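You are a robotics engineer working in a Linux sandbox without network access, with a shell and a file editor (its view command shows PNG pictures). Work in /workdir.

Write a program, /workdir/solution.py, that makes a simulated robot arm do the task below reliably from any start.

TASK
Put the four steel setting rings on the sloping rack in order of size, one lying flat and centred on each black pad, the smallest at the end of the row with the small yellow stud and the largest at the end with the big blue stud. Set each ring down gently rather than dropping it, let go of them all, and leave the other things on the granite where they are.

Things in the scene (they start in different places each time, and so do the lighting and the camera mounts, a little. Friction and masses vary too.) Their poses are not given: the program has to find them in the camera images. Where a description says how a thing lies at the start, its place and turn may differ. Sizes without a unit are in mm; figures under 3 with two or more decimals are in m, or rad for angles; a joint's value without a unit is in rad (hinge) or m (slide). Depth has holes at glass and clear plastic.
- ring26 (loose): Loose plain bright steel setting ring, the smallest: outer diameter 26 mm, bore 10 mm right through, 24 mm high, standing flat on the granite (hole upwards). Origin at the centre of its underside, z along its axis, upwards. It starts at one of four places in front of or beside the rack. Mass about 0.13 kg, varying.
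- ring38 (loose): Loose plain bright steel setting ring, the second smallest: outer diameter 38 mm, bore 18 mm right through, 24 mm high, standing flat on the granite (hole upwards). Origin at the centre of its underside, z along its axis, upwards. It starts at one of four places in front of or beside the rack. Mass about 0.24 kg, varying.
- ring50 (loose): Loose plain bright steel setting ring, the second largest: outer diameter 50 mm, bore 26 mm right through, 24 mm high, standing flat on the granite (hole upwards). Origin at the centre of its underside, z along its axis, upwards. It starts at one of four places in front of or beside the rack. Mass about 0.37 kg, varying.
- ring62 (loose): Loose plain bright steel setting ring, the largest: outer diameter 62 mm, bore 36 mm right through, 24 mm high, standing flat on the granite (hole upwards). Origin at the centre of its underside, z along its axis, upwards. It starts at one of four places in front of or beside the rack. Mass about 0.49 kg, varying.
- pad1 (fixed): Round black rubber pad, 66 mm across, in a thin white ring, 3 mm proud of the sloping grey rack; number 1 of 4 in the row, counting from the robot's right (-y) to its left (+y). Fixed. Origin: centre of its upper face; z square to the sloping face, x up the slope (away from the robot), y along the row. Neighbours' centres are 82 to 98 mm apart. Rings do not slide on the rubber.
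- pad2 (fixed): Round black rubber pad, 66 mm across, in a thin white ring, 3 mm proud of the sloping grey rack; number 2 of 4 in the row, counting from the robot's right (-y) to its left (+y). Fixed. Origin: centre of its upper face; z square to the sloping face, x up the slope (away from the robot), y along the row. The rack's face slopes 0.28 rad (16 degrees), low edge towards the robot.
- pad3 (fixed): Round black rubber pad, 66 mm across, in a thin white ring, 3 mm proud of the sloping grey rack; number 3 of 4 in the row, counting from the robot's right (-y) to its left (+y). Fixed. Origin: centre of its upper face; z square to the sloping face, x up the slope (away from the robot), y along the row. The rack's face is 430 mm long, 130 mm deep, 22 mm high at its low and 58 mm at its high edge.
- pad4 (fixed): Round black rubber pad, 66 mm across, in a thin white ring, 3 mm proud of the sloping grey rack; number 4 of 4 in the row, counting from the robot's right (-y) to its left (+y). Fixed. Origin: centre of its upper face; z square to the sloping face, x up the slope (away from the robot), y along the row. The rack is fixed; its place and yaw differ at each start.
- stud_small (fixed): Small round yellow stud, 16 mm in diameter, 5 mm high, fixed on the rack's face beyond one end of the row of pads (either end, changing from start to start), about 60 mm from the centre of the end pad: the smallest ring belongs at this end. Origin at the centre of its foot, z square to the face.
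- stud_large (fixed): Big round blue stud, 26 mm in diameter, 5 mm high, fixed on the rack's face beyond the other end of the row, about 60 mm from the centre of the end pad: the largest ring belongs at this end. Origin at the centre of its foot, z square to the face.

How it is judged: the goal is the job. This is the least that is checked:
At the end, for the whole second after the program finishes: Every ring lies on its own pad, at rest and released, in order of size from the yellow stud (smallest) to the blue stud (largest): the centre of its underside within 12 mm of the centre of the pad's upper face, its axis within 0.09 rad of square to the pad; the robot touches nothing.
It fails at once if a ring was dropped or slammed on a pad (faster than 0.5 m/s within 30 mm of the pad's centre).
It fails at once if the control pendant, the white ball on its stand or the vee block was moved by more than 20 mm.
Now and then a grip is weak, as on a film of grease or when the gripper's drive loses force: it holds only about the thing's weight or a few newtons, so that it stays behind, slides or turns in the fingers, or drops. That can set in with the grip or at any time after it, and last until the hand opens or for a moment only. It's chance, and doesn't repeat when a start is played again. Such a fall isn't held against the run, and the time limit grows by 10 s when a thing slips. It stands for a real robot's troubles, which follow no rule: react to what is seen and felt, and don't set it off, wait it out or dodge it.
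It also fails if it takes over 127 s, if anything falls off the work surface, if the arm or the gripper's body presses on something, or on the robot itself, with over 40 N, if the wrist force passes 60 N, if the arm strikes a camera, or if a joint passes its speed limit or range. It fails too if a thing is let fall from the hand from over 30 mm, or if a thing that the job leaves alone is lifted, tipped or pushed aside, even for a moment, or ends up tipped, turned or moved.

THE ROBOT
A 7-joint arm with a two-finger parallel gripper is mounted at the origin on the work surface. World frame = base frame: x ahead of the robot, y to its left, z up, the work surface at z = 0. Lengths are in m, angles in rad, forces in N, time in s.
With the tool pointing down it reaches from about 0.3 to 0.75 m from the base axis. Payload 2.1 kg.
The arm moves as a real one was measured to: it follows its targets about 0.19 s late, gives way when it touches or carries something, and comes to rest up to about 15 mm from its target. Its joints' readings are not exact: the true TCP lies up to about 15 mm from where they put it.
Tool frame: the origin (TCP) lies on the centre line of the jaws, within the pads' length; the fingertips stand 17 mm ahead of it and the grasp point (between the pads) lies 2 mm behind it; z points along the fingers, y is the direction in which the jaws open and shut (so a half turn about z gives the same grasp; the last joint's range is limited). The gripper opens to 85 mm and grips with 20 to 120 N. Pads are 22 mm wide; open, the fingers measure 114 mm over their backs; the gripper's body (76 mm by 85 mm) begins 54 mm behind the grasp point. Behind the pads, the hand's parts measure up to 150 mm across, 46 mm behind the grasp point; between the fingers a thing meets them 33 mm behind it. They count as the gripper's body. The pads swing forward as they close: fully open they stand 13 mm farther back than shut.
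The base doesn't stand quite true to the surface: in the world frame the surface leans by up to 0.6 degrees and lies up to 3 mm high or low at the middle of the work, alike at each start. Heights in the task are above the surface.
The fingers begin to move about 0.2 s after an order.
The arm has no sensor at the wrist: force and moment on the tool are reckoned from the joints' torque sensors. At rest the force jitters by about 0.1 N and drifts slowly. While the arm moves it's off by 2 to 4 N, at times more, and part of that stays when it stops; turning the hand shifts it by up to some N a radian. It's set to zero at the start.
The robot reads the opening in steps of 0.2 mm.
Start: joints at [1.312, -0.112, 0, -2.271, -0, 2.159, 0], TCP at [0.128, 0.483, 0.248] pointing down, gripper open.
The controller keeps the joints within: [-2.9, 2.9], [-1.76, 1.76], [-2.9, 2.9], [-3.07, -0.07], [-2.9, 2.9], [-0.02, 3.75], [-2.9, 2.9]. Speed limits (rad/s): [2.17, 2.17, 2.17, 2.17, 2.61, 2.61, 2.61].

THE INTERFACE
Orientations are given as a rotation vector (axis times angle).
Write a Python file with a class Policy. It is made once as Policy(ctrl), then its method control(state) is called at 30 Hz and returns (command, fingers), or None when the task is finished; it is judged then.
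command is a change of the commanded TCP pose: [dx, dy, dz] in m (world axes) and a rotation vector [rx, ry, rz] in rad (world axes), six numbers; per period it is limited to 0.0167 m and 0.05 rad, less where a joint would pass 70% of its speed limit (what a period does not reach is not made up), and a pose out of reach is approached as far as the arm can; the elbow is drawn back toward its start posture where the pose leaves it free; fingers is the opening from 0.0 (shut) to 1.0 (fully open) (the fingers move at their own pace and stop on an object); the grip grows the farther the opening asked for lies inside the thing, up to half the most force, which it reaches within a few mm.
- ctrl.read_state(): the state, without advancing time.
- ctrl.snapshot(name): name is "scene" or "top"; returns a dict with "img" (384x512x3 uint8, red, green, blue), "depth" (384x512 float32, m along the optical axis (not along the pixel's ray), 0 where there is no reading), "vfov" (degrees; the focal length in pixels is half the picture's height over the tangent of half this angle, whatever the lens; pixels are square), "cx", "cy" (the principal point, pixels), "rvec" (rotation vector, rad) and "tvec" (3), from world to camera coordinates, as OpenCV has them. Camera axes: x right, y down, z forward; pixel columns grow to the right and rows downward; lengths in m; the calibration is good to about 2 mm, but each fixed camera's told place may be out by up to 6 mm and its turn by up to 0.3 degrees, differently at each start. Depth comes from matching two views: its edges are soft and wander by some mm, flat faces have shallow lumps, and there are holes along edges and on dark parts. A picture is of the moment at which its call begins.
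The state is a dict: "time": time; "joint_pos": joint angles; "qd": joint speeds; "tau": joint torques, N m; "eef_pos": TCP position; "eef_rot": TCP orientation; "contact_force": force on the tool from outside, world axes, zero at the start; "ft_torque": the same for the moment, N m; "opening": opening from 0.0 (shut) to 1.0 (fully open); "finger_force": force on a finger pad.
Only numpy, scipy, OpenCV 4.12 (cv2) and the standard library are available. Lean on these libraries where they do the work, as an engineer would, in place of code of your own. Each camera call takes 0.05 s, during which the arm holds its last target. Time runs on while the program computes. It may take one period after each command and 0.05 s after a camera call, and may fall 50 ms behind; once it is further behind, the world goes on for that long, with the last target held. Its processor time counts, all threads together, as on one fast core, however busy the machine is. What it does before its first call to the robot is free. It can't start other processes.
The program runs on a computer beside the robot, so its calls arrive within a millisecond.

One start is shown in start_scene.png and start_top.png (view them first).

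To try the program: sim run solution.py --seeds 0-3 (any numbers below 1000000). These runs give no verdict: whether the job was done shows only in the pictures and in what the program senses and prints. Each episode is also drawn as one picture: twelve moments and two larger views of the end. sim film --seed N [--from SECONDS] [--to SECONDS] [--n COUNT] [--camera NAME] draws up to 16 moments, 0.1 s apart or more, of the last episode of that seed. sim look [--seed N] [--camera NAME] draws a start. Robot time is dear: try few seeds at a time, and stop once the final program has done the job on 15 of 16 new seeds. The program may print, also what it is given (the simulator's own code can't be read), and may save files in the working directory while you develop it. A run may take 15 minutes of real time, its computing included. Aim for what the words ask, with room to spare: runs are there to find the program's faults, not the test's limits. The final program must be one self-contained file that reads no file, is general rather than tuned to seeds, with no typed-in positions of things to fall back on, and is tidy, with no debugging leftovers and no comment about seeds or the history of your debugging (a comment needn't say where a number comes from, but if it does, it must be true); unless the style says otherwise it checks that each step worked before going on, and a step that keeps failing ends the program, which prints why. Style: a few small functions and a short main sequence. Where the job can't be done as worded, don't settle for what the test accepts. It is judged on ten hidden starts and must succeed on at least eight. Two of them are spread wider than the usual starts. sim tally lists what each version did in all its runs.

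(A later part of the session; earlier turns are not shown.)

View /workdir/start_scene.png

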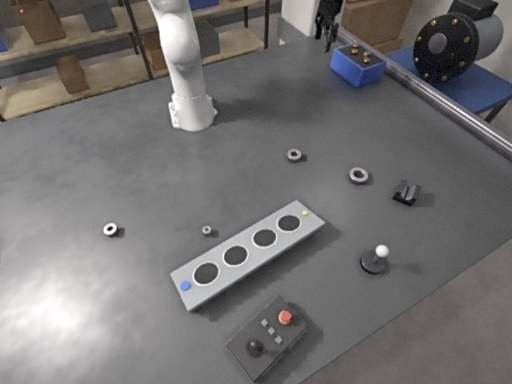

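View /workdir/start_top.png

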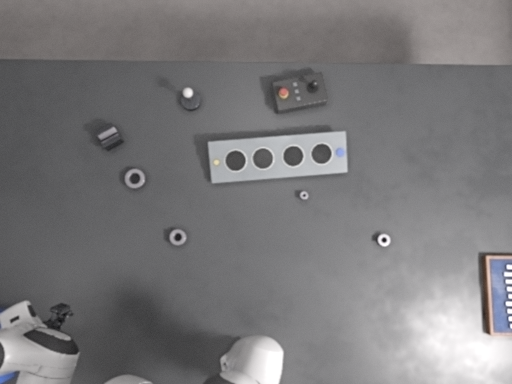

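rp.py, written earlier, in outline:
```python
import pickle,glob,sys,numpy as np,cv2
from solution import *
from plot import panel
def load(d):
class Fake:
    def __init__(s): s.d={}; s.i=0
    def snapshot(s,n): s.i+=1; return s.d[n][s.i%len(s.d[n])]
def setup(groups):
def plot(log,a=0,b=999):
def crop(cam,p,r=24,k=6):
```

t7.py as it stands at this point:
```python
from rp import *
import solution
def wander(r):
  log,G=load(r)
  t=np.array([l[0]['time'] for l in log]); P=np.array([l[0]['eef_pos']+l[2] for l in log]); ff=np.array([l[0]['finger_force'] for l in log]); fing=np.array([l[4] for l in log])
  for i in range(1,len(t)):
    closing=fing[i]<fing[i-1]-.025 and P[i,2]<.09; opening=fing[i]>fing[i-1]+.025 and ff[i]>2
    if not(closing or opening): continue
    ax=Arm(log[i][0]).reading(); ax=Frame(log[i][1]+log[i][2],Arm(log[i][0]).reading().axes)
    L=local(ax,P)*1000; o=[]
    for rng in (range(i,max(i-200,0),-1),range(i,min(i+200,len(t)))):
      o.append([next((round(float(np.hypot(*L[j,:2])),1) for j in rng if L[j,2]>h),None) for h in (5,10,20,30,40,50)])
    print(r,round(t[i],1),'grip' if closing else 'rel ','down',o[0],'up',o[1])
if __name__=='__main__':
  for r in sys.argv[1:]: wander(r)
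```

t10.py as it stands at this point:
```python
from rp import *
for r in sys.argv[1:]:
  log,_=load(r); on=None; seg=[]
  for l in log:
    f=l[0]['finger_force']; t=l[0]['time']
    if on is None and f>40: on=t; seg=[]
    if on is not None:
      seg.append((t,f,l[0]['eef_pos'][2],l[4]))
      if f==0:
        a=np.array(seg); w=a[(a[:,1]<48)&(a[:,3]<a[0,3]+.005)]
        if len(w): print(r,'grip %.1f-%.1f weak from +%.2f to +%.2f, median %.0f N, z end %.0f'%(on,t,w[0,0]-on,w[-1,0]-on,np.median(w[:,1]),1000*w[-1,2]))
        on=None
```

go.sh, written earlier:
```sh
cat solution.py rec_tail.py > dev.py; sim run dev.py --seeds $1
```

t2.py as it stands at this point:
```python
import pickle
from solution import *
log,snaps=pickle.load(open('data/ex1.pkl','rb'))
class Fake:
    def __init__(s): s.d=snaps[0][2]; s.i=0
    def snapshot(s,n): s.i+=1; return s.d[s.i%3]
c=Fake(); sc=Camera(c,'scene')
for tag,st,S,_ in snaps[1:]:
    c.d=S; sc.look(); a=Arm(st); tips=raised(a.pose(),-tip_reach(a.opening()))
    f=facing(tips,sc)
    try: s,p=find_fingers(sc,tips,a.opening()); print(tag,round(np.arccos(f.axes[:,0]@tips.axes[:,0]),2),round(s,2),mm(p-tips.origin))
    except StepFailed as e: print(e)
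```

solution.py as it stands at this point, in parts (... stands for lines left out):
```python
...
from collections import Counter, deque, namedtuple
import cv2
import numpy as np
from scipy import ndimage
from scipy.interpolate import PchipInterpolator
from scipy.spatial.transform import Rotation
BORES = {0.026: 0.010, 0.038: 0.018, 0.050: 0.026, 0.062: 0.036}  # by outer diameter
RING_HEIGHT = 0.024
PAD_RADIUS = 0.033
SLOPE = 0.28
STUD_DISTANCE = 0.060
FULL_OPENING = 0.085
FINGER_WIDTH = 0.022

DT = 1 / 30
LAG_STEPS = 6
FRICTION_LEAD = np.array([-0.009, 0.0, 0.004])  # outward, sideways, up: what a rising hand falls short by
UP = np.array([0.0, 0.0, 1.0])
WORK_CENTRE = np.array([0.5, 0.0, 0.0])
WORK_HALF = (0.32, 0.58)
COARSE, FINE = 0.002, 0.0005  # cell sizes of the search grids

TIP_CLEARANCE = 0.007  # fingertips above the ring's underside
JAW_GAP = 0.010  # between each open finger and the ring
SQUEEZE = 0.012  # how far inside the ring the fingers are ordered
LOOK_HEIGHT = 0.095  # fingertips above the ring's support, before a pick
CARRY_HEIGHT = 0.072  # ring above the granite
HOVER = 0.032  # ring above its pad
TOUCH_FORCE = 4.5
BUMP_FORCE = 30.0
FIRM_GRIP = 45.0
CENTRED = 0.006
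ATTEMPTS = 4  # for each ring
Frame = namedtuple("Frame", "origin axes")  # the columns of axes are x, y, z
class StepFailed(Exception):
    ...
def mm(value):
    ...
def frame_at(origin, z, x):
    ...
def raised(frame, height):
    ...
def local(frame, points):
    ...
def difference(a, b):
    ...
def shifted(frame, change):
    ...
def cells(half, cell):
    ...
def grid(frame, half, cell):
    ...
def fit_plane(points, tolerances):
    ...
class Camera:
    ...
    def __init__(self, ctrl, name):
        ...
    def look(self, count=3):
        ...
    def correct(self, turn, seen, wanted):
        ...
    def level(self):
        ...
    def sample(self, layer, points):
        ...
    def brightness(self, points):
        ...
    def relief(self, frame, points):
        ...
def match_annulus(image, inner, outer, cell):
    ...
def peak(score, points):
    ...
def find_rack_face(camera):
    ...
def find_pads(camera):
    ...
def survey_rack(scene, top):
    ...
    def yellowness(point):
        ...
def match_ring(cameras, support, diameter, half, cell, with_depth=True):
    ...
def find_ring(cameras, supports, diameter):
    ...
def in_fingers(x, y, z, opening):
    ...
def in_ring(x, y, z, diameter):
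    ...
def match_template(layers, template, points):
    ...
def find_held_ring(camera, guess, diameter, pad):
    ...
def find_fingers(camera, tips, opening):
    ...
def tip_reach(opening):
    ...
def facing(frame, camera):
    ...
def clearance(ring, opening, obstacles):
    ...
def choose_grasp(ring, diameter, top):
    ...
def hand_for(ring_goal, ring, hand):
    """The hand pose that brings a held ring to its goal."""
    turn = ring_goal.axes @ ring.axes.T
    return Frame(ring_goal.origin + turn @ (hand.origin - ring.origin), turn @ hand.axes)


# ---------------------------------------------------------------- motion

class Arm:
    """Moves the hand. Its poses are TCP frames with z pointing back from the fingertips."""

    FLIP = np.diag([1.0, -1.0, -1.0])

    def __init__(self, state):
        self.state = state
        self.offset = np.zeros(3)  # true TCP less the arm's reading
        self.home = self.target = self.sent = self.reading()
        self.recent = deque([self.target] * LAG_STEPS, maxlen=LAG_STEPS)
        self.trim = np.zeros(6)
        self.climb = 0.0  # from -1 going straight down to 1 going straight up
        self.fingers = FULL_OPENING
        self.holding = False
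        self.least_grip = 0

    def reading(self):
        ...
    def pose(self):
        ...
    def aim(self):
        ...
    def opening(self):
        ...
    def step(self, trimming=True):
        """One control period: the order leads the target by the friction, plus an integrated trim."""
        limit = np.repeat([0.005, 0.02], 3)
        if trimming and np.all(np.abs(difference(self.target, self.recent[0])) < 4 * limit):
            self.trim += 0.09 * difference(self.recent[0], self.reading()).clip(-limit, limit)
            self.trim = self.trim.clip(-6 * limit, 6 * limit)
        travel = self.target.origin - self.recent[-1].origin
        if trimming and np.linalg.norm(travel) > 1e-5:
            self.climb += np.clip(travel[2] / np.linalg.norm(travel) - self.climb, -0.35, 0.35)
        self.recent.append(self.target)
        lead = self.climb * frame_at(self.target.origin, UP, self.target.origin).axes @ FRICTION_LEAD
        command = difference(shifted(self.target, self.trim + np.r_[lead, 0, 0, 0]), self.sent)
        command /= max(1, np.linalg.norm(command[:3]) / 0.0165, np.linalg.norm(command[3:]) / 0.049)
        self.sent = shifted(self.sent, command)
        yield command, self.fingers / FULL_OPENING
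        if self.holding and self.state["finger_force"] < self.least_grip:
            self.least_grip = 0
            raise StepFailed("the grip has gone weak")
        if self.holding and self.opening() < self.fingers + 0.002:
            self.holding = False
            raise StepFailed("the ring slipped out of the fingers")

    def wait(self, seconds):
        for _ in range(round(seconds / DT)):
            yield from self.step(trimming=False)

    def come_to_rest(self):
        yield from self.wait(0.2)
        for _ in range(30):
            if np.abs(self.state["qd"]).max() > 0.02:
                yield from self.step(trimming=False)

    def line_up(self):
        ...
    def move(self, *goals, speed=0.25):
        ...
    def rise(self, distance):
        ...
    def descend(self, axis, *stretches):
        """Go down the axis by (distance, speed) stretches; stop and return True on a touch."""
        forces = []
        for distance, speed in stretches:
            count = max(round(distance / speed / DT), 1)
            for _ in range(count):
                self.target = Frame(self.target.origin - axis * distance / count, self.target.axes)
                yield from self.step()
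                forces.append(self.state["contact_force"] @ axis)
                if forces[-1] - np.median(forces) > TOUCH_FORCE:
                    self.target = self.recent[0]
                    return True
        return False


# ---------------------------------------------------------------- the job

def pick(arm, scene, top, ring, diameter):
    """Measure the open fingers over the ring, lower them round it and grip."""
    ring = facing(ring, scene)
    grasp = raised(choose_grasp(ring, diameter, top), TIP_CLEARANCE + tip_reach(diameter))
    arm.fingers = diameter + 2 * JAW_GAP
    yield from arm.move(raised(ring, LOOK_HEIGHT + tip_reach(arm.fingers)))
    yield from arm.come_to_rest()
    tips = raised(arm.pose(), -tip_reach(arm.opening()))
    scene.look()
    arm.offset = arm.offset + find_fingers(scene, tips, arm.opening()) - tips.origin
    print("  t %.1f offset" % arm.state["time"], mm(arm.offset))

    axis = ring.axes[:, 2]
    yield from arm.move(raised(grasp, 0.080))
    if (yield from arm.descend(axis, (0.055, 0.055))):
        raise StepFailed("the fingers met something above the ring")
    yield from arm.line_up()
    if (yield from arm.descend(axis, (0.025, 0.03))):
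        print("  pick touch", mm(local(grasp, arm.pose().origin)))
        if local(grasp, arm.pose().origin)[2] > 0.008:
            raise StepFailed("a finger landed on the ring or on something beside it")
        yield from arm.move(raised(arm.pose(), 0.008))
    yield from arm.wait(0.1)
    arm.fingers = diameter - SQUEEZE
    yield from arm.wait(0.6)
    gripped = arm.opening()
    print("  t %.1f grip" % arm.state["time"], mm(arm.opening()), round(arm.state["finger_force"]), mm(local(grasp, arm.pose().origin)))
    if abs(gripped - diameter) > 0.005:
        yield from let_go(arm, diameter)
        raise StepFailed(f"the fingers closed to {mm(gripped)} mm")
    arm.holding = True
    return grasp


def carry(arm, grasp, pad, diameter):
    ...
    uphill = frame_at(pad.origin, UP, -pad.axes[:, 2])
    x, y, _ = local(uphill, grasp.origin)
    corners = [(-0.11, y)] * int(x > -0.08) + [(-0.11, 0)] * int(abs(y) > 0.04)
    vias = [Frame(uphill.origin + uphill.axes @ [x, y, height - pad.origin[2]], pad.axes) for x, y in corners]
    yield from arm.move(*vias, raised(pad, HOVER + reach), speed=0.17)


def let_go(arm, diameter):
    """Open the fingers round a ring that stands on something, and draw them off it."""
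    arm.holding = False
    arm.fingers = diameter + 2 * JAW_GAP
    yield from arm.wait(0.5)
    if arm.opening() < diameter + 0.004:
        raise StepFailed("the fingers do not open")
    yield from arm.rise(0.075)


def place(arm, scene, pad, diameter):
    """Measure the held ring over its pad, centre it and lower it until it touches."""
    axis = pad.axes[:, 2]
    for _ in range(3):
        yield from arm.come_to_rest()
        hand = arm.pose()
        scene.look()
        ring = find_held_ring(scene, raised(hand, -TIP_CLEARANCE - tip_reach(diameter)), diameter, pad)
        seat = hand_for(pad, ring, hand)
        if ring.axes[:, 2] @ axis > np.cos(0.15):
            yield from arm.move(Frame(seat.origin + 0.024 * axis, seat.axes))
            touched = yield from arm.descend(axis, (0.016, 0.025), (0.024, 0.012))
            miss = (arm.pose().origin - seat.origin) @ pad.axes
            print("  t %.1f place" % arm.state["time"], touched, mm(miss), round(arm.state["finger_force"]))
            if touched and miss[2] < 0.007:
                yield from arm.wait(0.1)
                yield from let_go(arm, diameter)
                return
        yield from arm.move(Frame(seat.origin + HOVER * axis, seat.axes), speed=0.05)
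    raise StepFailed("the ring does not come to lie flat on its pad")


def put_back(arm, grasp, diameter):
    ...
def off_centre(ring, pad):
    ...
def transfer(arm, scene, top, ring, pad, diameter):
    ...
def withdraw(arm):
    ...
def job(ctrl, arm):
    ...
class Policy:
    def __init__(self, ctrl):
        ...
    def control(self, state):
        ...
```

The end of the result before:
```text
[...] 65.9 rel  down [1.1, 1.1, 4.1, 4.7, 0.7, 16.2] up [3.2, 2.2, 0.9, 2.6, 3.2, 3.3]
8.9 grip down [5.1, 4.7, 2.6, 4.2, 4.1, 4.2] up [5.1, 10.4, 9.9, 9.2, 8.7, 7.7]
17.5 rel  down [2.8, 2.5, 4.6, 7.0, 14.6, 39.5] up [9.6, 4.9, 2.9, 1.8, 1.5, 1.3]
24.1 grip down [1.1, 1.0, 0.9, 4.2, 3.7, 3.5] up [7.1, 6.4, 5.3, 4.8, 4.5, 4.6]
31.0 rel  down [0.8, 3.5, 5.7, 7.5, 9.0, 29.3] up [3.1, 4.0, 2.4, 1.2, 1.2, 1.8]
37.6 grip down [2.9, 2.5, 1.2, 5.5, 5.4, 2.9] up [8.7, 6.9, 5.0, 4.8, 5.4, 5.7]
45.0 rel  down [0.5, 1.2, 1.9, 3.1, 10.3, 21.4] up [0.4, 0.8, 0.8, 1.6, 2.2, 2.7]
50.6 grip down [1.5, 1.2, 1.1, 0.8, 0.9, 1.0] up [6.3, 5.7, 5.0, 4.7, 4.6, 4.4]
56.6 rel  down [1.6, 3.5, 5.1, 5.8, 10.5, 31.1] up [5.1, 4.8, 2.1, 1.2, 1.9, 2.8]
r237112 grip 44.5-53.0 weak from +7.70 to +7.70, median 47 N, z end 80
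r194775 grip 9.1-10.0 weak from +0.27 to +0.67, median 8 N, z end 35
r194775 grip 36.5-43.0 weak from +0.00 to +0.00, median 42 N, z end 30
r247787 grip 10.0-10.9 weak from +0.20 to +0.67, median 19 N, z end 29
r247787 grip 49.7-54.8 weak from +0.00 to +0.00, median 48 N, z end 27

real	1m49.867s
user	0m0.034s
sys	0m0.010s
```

```bash
cd /workdir; cat > t14.py <<'E'
from rp import *
def tr(r,a,b):
  log,_=load(r); I=[i for i,l in enumerate(log) if a<l[0]['time']<b]; t=np.array([log[i][0]['time'] for i in I]); E=[];Tm=[]
  for i in I:
    u=log[i][1]*[1,1,0]; u/=np.linalg.norm(u); B=np.array([u,np.cross(UP,u),UP])
    E.append(1000*B@(log[i][0]['eef_pos']-log[i-6][1])); Tm.append([*(1000*B@log[i][3][:3]),1000*B[1]@log[i][3][3:]])
  k=dict(w=800,h=240)
  return np.vstack([panel(t,E,'err rad,tan,z',(-12,12),**k),panel(t,Tm,'trim r t z pitch',(-32,32),**k),panel(t,[1000*log[i][0]['eef_pos'][2] for i in I],'z',(0,160),**k),panel(t,[100*log[i][0]['qd'][:6] for i in I],'qd 1..6 (r g b or mag cy)',(-20,20),**k)])
a=sys.argv
cv2.imwrite('pics/p.png',np.hstack([tr(a[1],float(a[2]),float(a[3])),tr(a[4],float(a[5]),float(a[6]))]))
E
python3 t14.py r257859 3.5 12 r257859 20 33
```

View /workdir/pics/p.png

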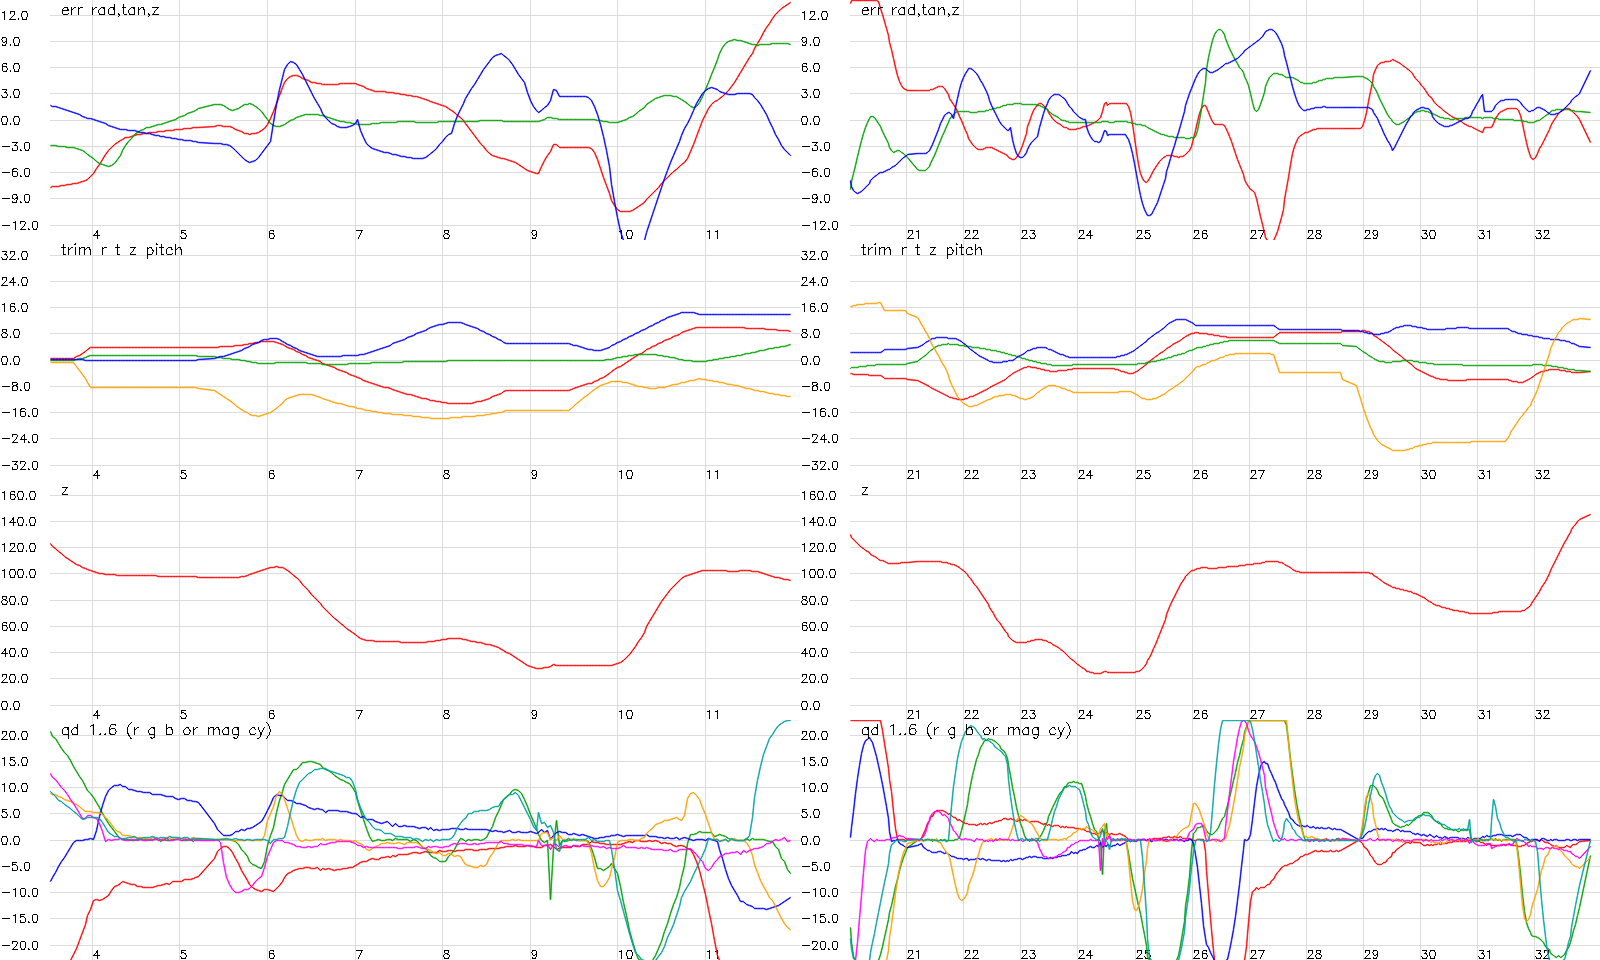

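```bash
cd /workdir; cat > t15.py <<'E'
from rp import *
exec(open('t12.py').read().split('for r in')[0])
log,_=pickle.load(open('data/ex1.pkl','rb'))
def fk(q):
    Rm=np.eye(3);p=np.zeros(3)
    for (a,d,al),th in zip(DH,q):
        p=p+a*Rm[:,0]; Rm=Rm@Rotation.from_euler('XZ',[al*np.pi/2,th]).as_matrix(); p=p+d*Rm[:,2]
    return p,Rm
for l in log[::300]:
    p,Rm=fk(l[0]['joint_pos']); print(mm((l[0]['eef_pos']-p)@Rm),(Rotation.from_matrix(Rm).inv()*Rotation.from_rotvec(l[0]['eef_rot'])).as_rotvec().round(3))
t=np.array([l[0]['time'] for l in log]); QD=np.array([l[0]['qd'] for l in log]); D=[]
for i,(st,p,r) in enumerate(log):
    _,p,r=log[max(i-3,0)]
    e=np.r_[p-st['eef_pos'],(Rotation.from_rotvec(r)*Rotation.from_rotvec(st['eef_rot']).inv()).as_rotvec()]
    D.append(np.linalg.pinv(jac(st['joint_pos'],st['eef_pos']))@e)
D=np.array(D); ims=[]
for j in range(7):
    im=np.full((400,400,3),255,np.uint8)
    for k in range(-4,5): cv2.line(im,(0,200+k*50),(400,200+k*50),(220,)*3); cv2.line(im,(200+k*50,0),(200+k*50,400),(220,)*3)
    for v,d in zip(QD[:,j],D[:,j]): cv2.circle(im,(int(200+v*1000),int(200-d*5000)),1,(0,0,200),-1)
    cv2.putText(im,'J%d  x:.05rad/s y:10mrad'%(j+1),(5,15),0,.5,(0,0,0)); ims.append(im)
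    m=(abs(QD[:,j])>.012)&(abs(QD[:,j])<.15)&((t>23)|(j in(0,2,4,6)))
    print(j+1,m.sum(),np.linalg.lstsq(np.c_[np.sign(QD[m,j]),QD[m,j],np.ones(m.sum())],D[m,j],rcond=None)[0].round(4))
sheet(ims,4)
E
python3 t15.py
```

View /workdir/pics/d.png

```text
[  0.   -0.  263.4] [ 0.  0. -0.]
[ -0.   -0.  263.4] [ 0. -0. -0.]
[ -0.   -0.  263.4] [0. 0. 0.]
[  0.   -0.  263.4] [ 0. -0.  0.]
1 436 [0.001  0.1027 0.0057]
2 92 [ 0.0155  0.2404 -0.0133]
3 433 [-0.0005  0.0933 -0.0062]
4 72 [ 0.0118  0.3167 -0.0049]
5 118 [0.0204 0.1792 0.0057]
6 33 [0.0203 0.1455 0.0037]
7 160 [ 0.0163  0.1634 -0.001 ]
```

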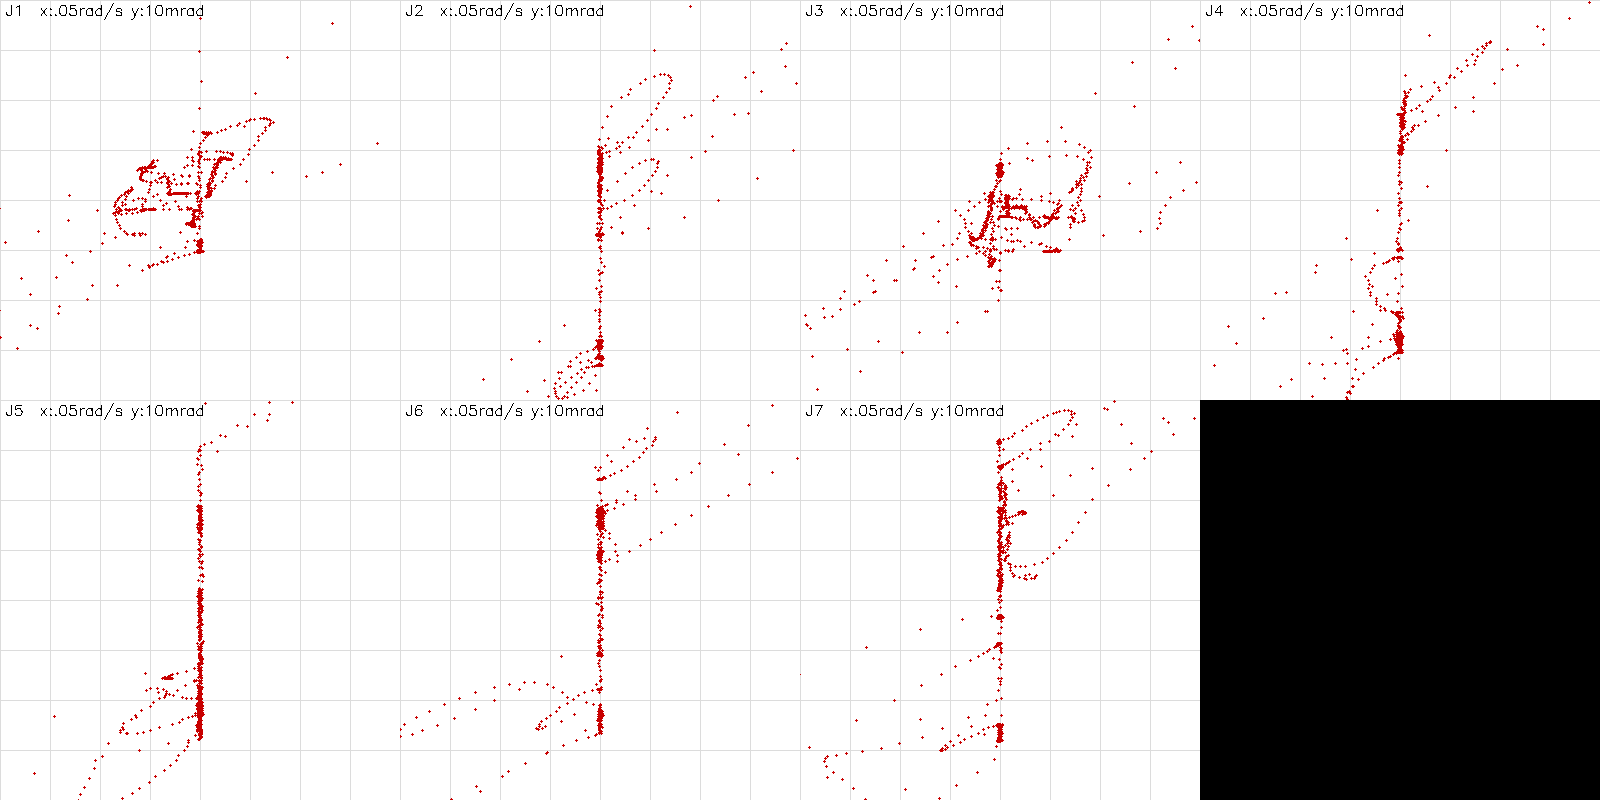

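```bash
cd /workdir; python3 - <<'E'
s=open('solution.py').read()
def between(a,b,new):
    global s
    i=s.index(a); j=s.index(b,i); s=s[:i]+new+s[j:]
def rep(a,b):
    global s
    assert s.count(a)==1,a
    s=s.replace(a,b)
between('FRICTION_LEAD =','UP =','''LINKS = [(0, 0.333, 0), (0, 0, -90), (0, 0.316, 90), (0.0825, 0, 90),  # modified Denavit-Hartenberg a, d, alpha
         (-0.0825, 0.384, -90), (0, 0, 90), (0.088, 0, 90)]
DEAD_BANDS = np.array([0.003, 0.011, 0.003, 0.009, 0.015, 0.013, 0.012])  # a little less than friction holds back
''')
between('    def step(','        command /=','''    def step(self, active=True):
        """One control period. When active, the order makes up for joint friction and integrates the error."""
        if active:
            limit = np.repeat([0.005, 0.02], 3)
            if np.all(np.abs(difference(self.target, self.recent[0])) < 4 * limit):
                self.trim += 0.07 * difference(self.recent[0], self.reading()).clip(-limit, limit)
                self.trim = self.trim.clip(-6 * limit, 6 * limit)
            rates = jacobian(self.state)
            behind = np.linalg.pinv(rates) @ difference(self.target, self.reading())
            self.lead += 0.4 * (rates @ (DEAD_BANDS * np.tanh(behind / 0.004)) - self.lead)
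        self.recent.append(self.target)
        command = difference(shifted(self.target, self.trim + self.lead), self.sent)
''')
s=s.replace('trimming=False','active=False')
rep('''        self.climb = 0.0  # from -1 going straight down to 1 going straight up
''','''        self.lead = np.zeros(6)
''')
rep('class Arm:','''def jacobian(state):
    """Motion of the TCP for a unit turn of each joint."""
    origin, axes, columns = np.zeros(3), np.eye(3), []
    for (a, d, alpha), angle in zip(LINKS, state["joint_pos"]):
        origin = origin + a * axes[:, 0]
        axes = axes @ Rotation.from_euler("XZ", [np.radians(alpha), angle]).as_matrix()
        origin = origin + d * axes[:, 2]
        columns.append(np.r_[np.cross(axes[:, 2], state["eef_pos"] - origin), axes[:, 2]])
    return np.transpose(columns)


class Arm:''')
rep('''            if np.abs(self.state["qd"]).max() > 0.02:
''','''            if np.linalg.norm(jacobian(self.state)[:3] @ self.state["qd"]) > 0.005:
''')
open('solution.py','w').write(s)
E
time sh go.sh 10-11 > out.txt; grep -v "find\|fingers 0" out.txt; R=$(grep -o "r[0-9]\{6\}" out.txt); python3 t7.py $R | sed 's/r[0-9]* //'; python3 t10.py $R; python3 t14.py r257859 3.5 12 r257859 18 31
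```

View /workdir/pics/p.png

```text
seed 10: ran (60.23 s, 1.66 s of it while the program computed)
  peaks (forces smoothed over 0.04 s; joint_speed as a share of its limit): {'wrist_N': 11.64, 'joint_speed': 0.57}
  printed:
    rec /workdir/data/r257859
    t 0.0 {0.062: [-164.2, 473.8, 2.3], 0.05: [-194.3, 174.9, 11.0], 0.038: [-93.0, -411.2, -18.1], 0.026: [-192.7, -142.3, 10.5]}
    ring 62.0 [507. 257.   0.] [ 597.  -234.5   43.1]
      clearance 20.0 0.01
      t 4.5 offset [-7.8 10.4 -9. ]
      t 7.6 grip 60.1 67 [0.1 1.8 1.3]
      held 0.92 0.0 [ 1.5  1.5 -7.1]
      t 14.7 place True [0.5 0.2 1.6] 69
      seated [2. 1. 0.]
    ring 50.0 [447.5  61.5   0. ] [ 610.7 -138.4   43.1]
      clearance 20.0 0.01
      t 18.5 offset [-7.7 11.5 -8. ]
      t 21.7 grip 47.9 63 [ 1.6  1.2 -0.9]
      held 0.94 0.0 [ 0.5 -0.  -1.6]
      t 27.2 place True [0.2 0.4 0.8] 63
      seated [0.5 1.  0. ]
    ring 38.0 [ 481.5 -446.5    0. ] [623.1 -51.3  43.1]
      clearance 20.0 0.01
      t 31.0 offset [ -0.6  12.7 -11. ]
      t 34.2 grip 35.8 60 [ 1.1 -2.5  1.4]
      held 0.95 0.0 [-5.3 -4.5  1. ]
      t 40.9 place True [0.3 0.1 0.5] 61
      seated [ 0.5  0.5 -0. ]
    ring 26.0 [429.5 -76.5   0. ] [635.8  37.8  43.1]
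      clearance 20.0 0.0
      t 44.1 offset [-7.  11.5 -7.9]
      t 47.3 grip 23.2 59 [ 3.   0.1 -0.1]
      held 0.92 0.0 [-1.7 -0.  -1.6]
      t 52.6 place True [ 0.4 -0.3  0.7] 60
      seated [ 1.  -1.5  0. ]
    t 57.9 {0.062: [1.0, 0.7, 0.0], 0.05: [-0.0, 1.2, 0.0], 0.038: [-0.5, 0.2, 0.0], 0.026: [-1.0, -1.8, 0.0]}
    All four rings lie on their pads.
seed 11: ran (58.08 s, 1.27 s of it while the program computed)
  peaks (forces smoothed over 0.04 s; joint_speed as a share of its limit): {'wrist_N': 12.88, 'joint_speed': 0.38}
  printed:
    rec /workdir/data/r203839
    t 0.0 {0.062: [-231.3, -155.1, 21.4], 0.05: [-123.7, -108.6, -9.6], 0.038: [-155.9, 16.2, -0.0], 0.026: [-248.1, 378.9, 26.5]}
    ring 62.0 [ 352.5 -306.5    0. ] [ 605.4 -196.2   43.4]
      clearance 20.0 0.02
      t 4.7 offset [ -9.4   2.5 -10. ]
      t 7.9 grip 60.1 67 [ 2.2 -1.7 -0.4]
      held 0.9 0.0 [-2.4  1.5 -0.5]
      t 13.7 place True [-0.3 -0.   0.3] 66
      seated [-0.5 -0.5 -0. ]
    ring 50.0 [ 487.5 -196.     0. ] [ 621.8 -110.7   43.4]
      clearance 20.0 0.0
      t 16.6 offset [-9.3  4.4 -6.9]
      t 19.8 grip 48.4 63 [ 1.5 -0.5 -0.6]
      held 0.94 0.0 [-2.3 -1.5 -0.3]
      t 24.9 place True [ 0.   0.2 -0. ] 63
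      seated [ 1. -1.  0.]
    ring 38.0 [493.   18.5   0. ] [637.2 -25.1  43.1]
      clearance 20.0 0.02
      t 28.1 offset [-13.5   2.   -8.9]
      t 31.3 grip 36.0 60 [ 1.7  1.8 -0.3]
      held 0.97 0.0 [ 0.1  1.5 -2.1]
      t 36.0 place True [ 0.3 -0.3 -0.2] 61
      seated [ 0.5 -1.5  0. ]
    ring 26.0 [483. 483.   0.] [654.6  65.3  43.1]
      clearance 20.0 0.01
      t 40.5 offset [-17.5   0.9 -10.9]
      t 43.7 grip 23.8 59 [ 0.   1.2 -1. ]
      held 0.9 0.0 [-0.7  6.  -0.8]
      t 50.5 place True [ 0.   0.  -0.5] 59
      seated [ 0.  -2.5 -0. ]
    t 55.8 {0.062: [-1.0, -0.7, -0.1], 0.05: [0.7, -0.7, -0.0], 0.038: [-0.2, -1.8, 0.0], 0.026: [-1.0, -2.8, 0.1]}
    All four rings lie on their pads.
seed 10 drawn, picture: /workdir/pics/film_26_10.png
seed 11 drawn, picture: /workdir/pics/film_26_11.png
2 run
7.0 grip down [0.4, 1.2, 1.7, 0.6, 1.0, 4.6] up [3.8, 4.1, 3.3, 1.9, 0.6, 0.3]
14.8 rel  down [1.4, 1.0, 1.0, 21.1, 41.7, 412.5] up [8.6, 9.9, 11.3, 11.3, 10.8, 9.9]
21.1 grip down [0.5, 1.2, 1.4, 1.6, 0.8, 2.5] up [2.2, 2.1, 1.4, 1.8, 2.6, 3.1]
27.3 rel  down [0.7, 0.5, 0.6, 5.6, 13.9, 38.5] up [6.6, 7.8, 8.6, 9.1, 9.1, 8.6]
33.6 grip down [0.7, 0.8, 0.0, 1.3, 1.9, 1.9] up [1.6, 1.4, 1.8, 2.0, 2.3, 2.3]
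41.0 rel  down [1.4, 1.3, 2.0, 9.5, 24.9, 43.5] up [4.8, 6.8, 8.9, 10.2, 10.4, 9.8]
46.7 grip down [0.1, 1.4, 0.8, 1.8, 1.9, 1.4] up [0.9, 1.0, 1.8, 2.6, 3.1, 3.5]
52.7 rel  down [0.7, 0.4, 0.4, 3.8, 11.9, 31.0] up [4.9, 6.3, 8.8, 9.4, 9.6, 9.1]
7.3 grip down [0.2, 0.1, 0.8, 0.8, 0.9, 3.0] up [2.9, 2.8, 2.0, 1.5, 1.8, 2.5]
13.8 rel  down [0.3, 0.5, 1.9, 5.5, 18.1, 34.0] up [5.9, 8.5, 10.6, 11.2, 11.1, 10.6]
19.2 grip down [0.9, 1.6, 1.2, 0.4, 0.4, 0.2] up [1.9, 1.5, 0.3, 0.5, 1.5, 2.1]
25.0 rel  down [0.7, 0.6, 2.6, 6.4, 12.3, 34.6] up [7.6, 8.6, 9.6, 9.9, 9.7, 9.1]
30.7 grip down [1.3, 1.2, 2.2, 1.6, 1.2, 1.7] up [0.9, 1.0, 1.5, 2.2, 2.6, 2.8]
36.1 rel  down [1.1, 0.7, 1.0, 2.4, 8.8, 29.7] up [5.0, 6.8, 8.4, 9.3, 9.4, 8.8]
43.1 grip down [1.0, 1.3, 1.1, 0.8, 2.1, 1.8] up [4.1, 4.7, 4.7, 4.2, 3.6, 2.9]
50.6 rel  down [1.0, 0.5, 0.5, 2.7, 20.0, 36.9] up [4.2, 6.3, 8.5, 9.8, 10.1, 9.6]

real	1m6.504s
user	0m0.035s
sys	0m0.007s
```

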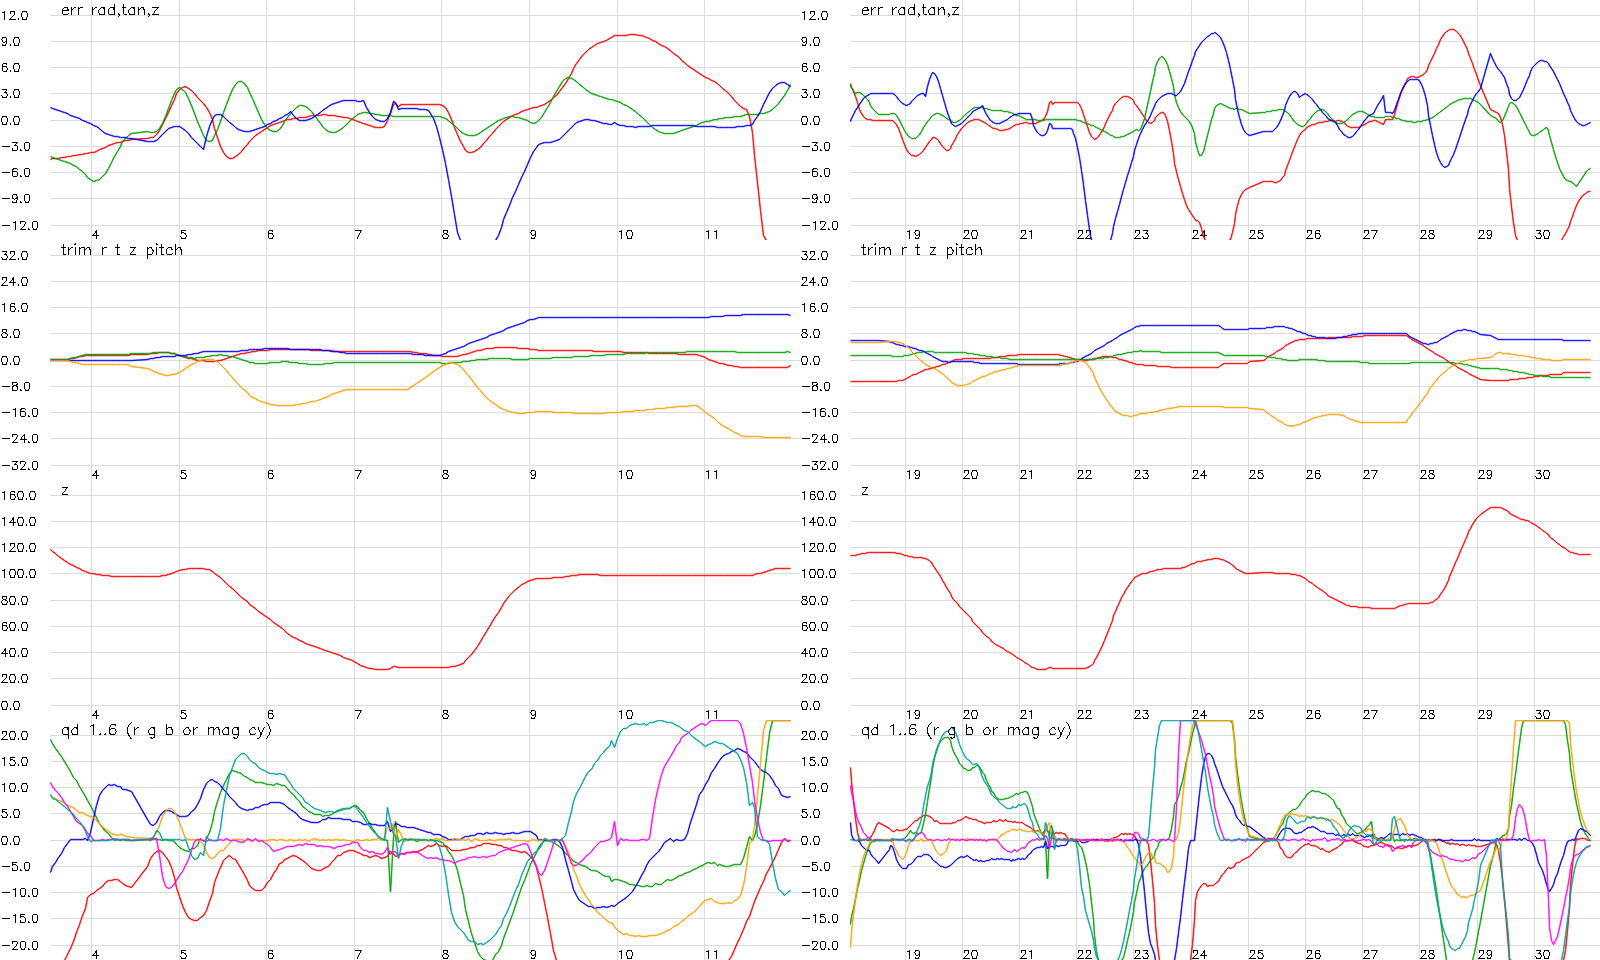

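```bash
cd /workdir; python3 - <<'E'
s=open('solution.py').read()
def between(a,b,new):
    global s
    i=s.index(a); j=s.index(b,i); s=s[:i]+new+s[j:]
def rep(a,b):
    global s
    assert s.count(a)==1,a
    s=s.replace(a,b)
between('def let_go(','def place(','')
s=s.replace('let_go(arm, diameter)','arm.let_go(diameter)')
rep('''    arm.fingers = diameter - SQUEEZE
    yield from arm.wait(0.6)
    gripped = arm.opening()
''','''    yield from arm.grip(diameter)
''')
rep('''    if abs(gripped - diameter) > 0.005:
        yield from arm.let_go(diameter)
        raise StepFailed(f"the fingers closed to {mm(gripped)} mm")
    arm.holding = True
''','')
rep('''        return False


''','''        return False

    def grip(self, diameter):
        self.empty_trim = self.trim.copy()
        self.fingers = diameter - SQUEEZE
        yield from self.wait(0.6)
        gripped = self.opening()
        if abs(gripped - diameter) > 0.005:
            yield from self.let_go(diameter)
            raise StepFailed(f"the fingers closed to {mm(gripped)} mm")
        self.holding = True

    def let_go(self, diameter):
        """Open the fingers round a ring that stands on something, and draw them off it."""
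        self.holding = False
        self.trim = self.empty_trim.copy()
        self.fingers = diameter + 2 * JAW_GAP
        yield from self.wait(0.5)
        if self.opening() < diameter + 0.004:
            raise StepFailed("the fingers do not open")
        yield from self.rise(0.075)


''')
rep('        self.trim = np.zeros(6)\n','        self.trim, self.empty_trim = np.zeros(6), np.zeros(6)\n')
open('solution.py','w').write(s)
E
cat > ex3_tail.py <<'E'

_job=job
def job(ctrl, arm):
    """stage after-drop poses, then run the real job"""
    scene, top = Camera(ctrl, "scene"), Camera(ctrl, "top")
    pads = survey_rack(scene, top)
    table=[(Frame(WORK_CENTRE, np.eye(3)), WORK_HALF)]
    k=int(abs(scene.pose.origin[0])*1e6)
    for d,(dx,dy,h) in STAGE.items():
        ring=find_ring([scene,top],table,d)
        for _ in range(2):
          try:
            g=yield from pick(arm,scene,top,ring,d)
            p=pads[d]; spot=facing(Frame(p.origin+p.axes@[dx,dy,0],p.axes),scene)
            yield from carry(arm,g,spot,d)
            yield from arm.move(raised(spot,h+TIP_CLEARANCE+tip_reach(d)),speed=.04)
            yield from arm.wait(.4)
            arm.holding=False; arm.fingers=FULL_OPENING
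            yield from arm.wait(.8); yield from arm.rise(.08); break
          except StepFailed as f:
            print('stage',f)
            if arm.holding: yield from put_back(arm,g,d)
    yield from withdraw(arm)
    import types
    global Camera, survey_rack
    scene.look(); top.look(); Camera=lambda c,n:{'scene':scene,'top':top}[n]; survey_rack=lambda a,b:pads
    print('STAGED',arm.state['time'])
    yield from _job(ctrl,arm)
E
st(){ (cat solution.py; echo "STAGE=$2"; cat ex3_tail.py rec_tail.py) > dev$1.py; sim run dev$1.py --seeds $1 > out$1.txt; }
st 11 "{.062:(-.078,0,.012),.026:(-.068,0,.012)}"; st 6 "{.05:(-.07,0,.012),.038:(-.02,.04,.012)}"; grep -hv "fingers 0" out11.txt out6.txt
```

```text
seed 11: stopped at 0.00 s: the program stopped with an error, or used up its computing time (0.0 s)
  peaks (forces smoothed over 0.04 s; joint_speed as a share of its limit): {'wrist_N': 0.0, 'joint_speed': 0.0}
  printed:
    Traceback (most recent call last):
      File "/workdir/dev11.py", line 673
        global Camera, survey_rack
        ^^^^^^^^^^^^^^^^^^^^^^^^^^
    SyntaxError: name 'Camera' is used prior to global declaration
1 run
seed 6: stopped at 0.00 s: the program stopped with an error, or used up its computing time (0.0 s)
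  peaks (forces smoothed over 0.04 s; joint_speed as a share of its limit): {'wrist_N': 0.0, 'joint_speed': 0.0}
  printed:
    Traceback (most recent call last):
      File "/workdir/dev6.py", line 673
        global Camera, survey_rack
        ^^^^^^^^^^^^^^^^^^^^^^^^^^
    SyntaxError: name 'Camera' is used prior to global declaration
1 run
```

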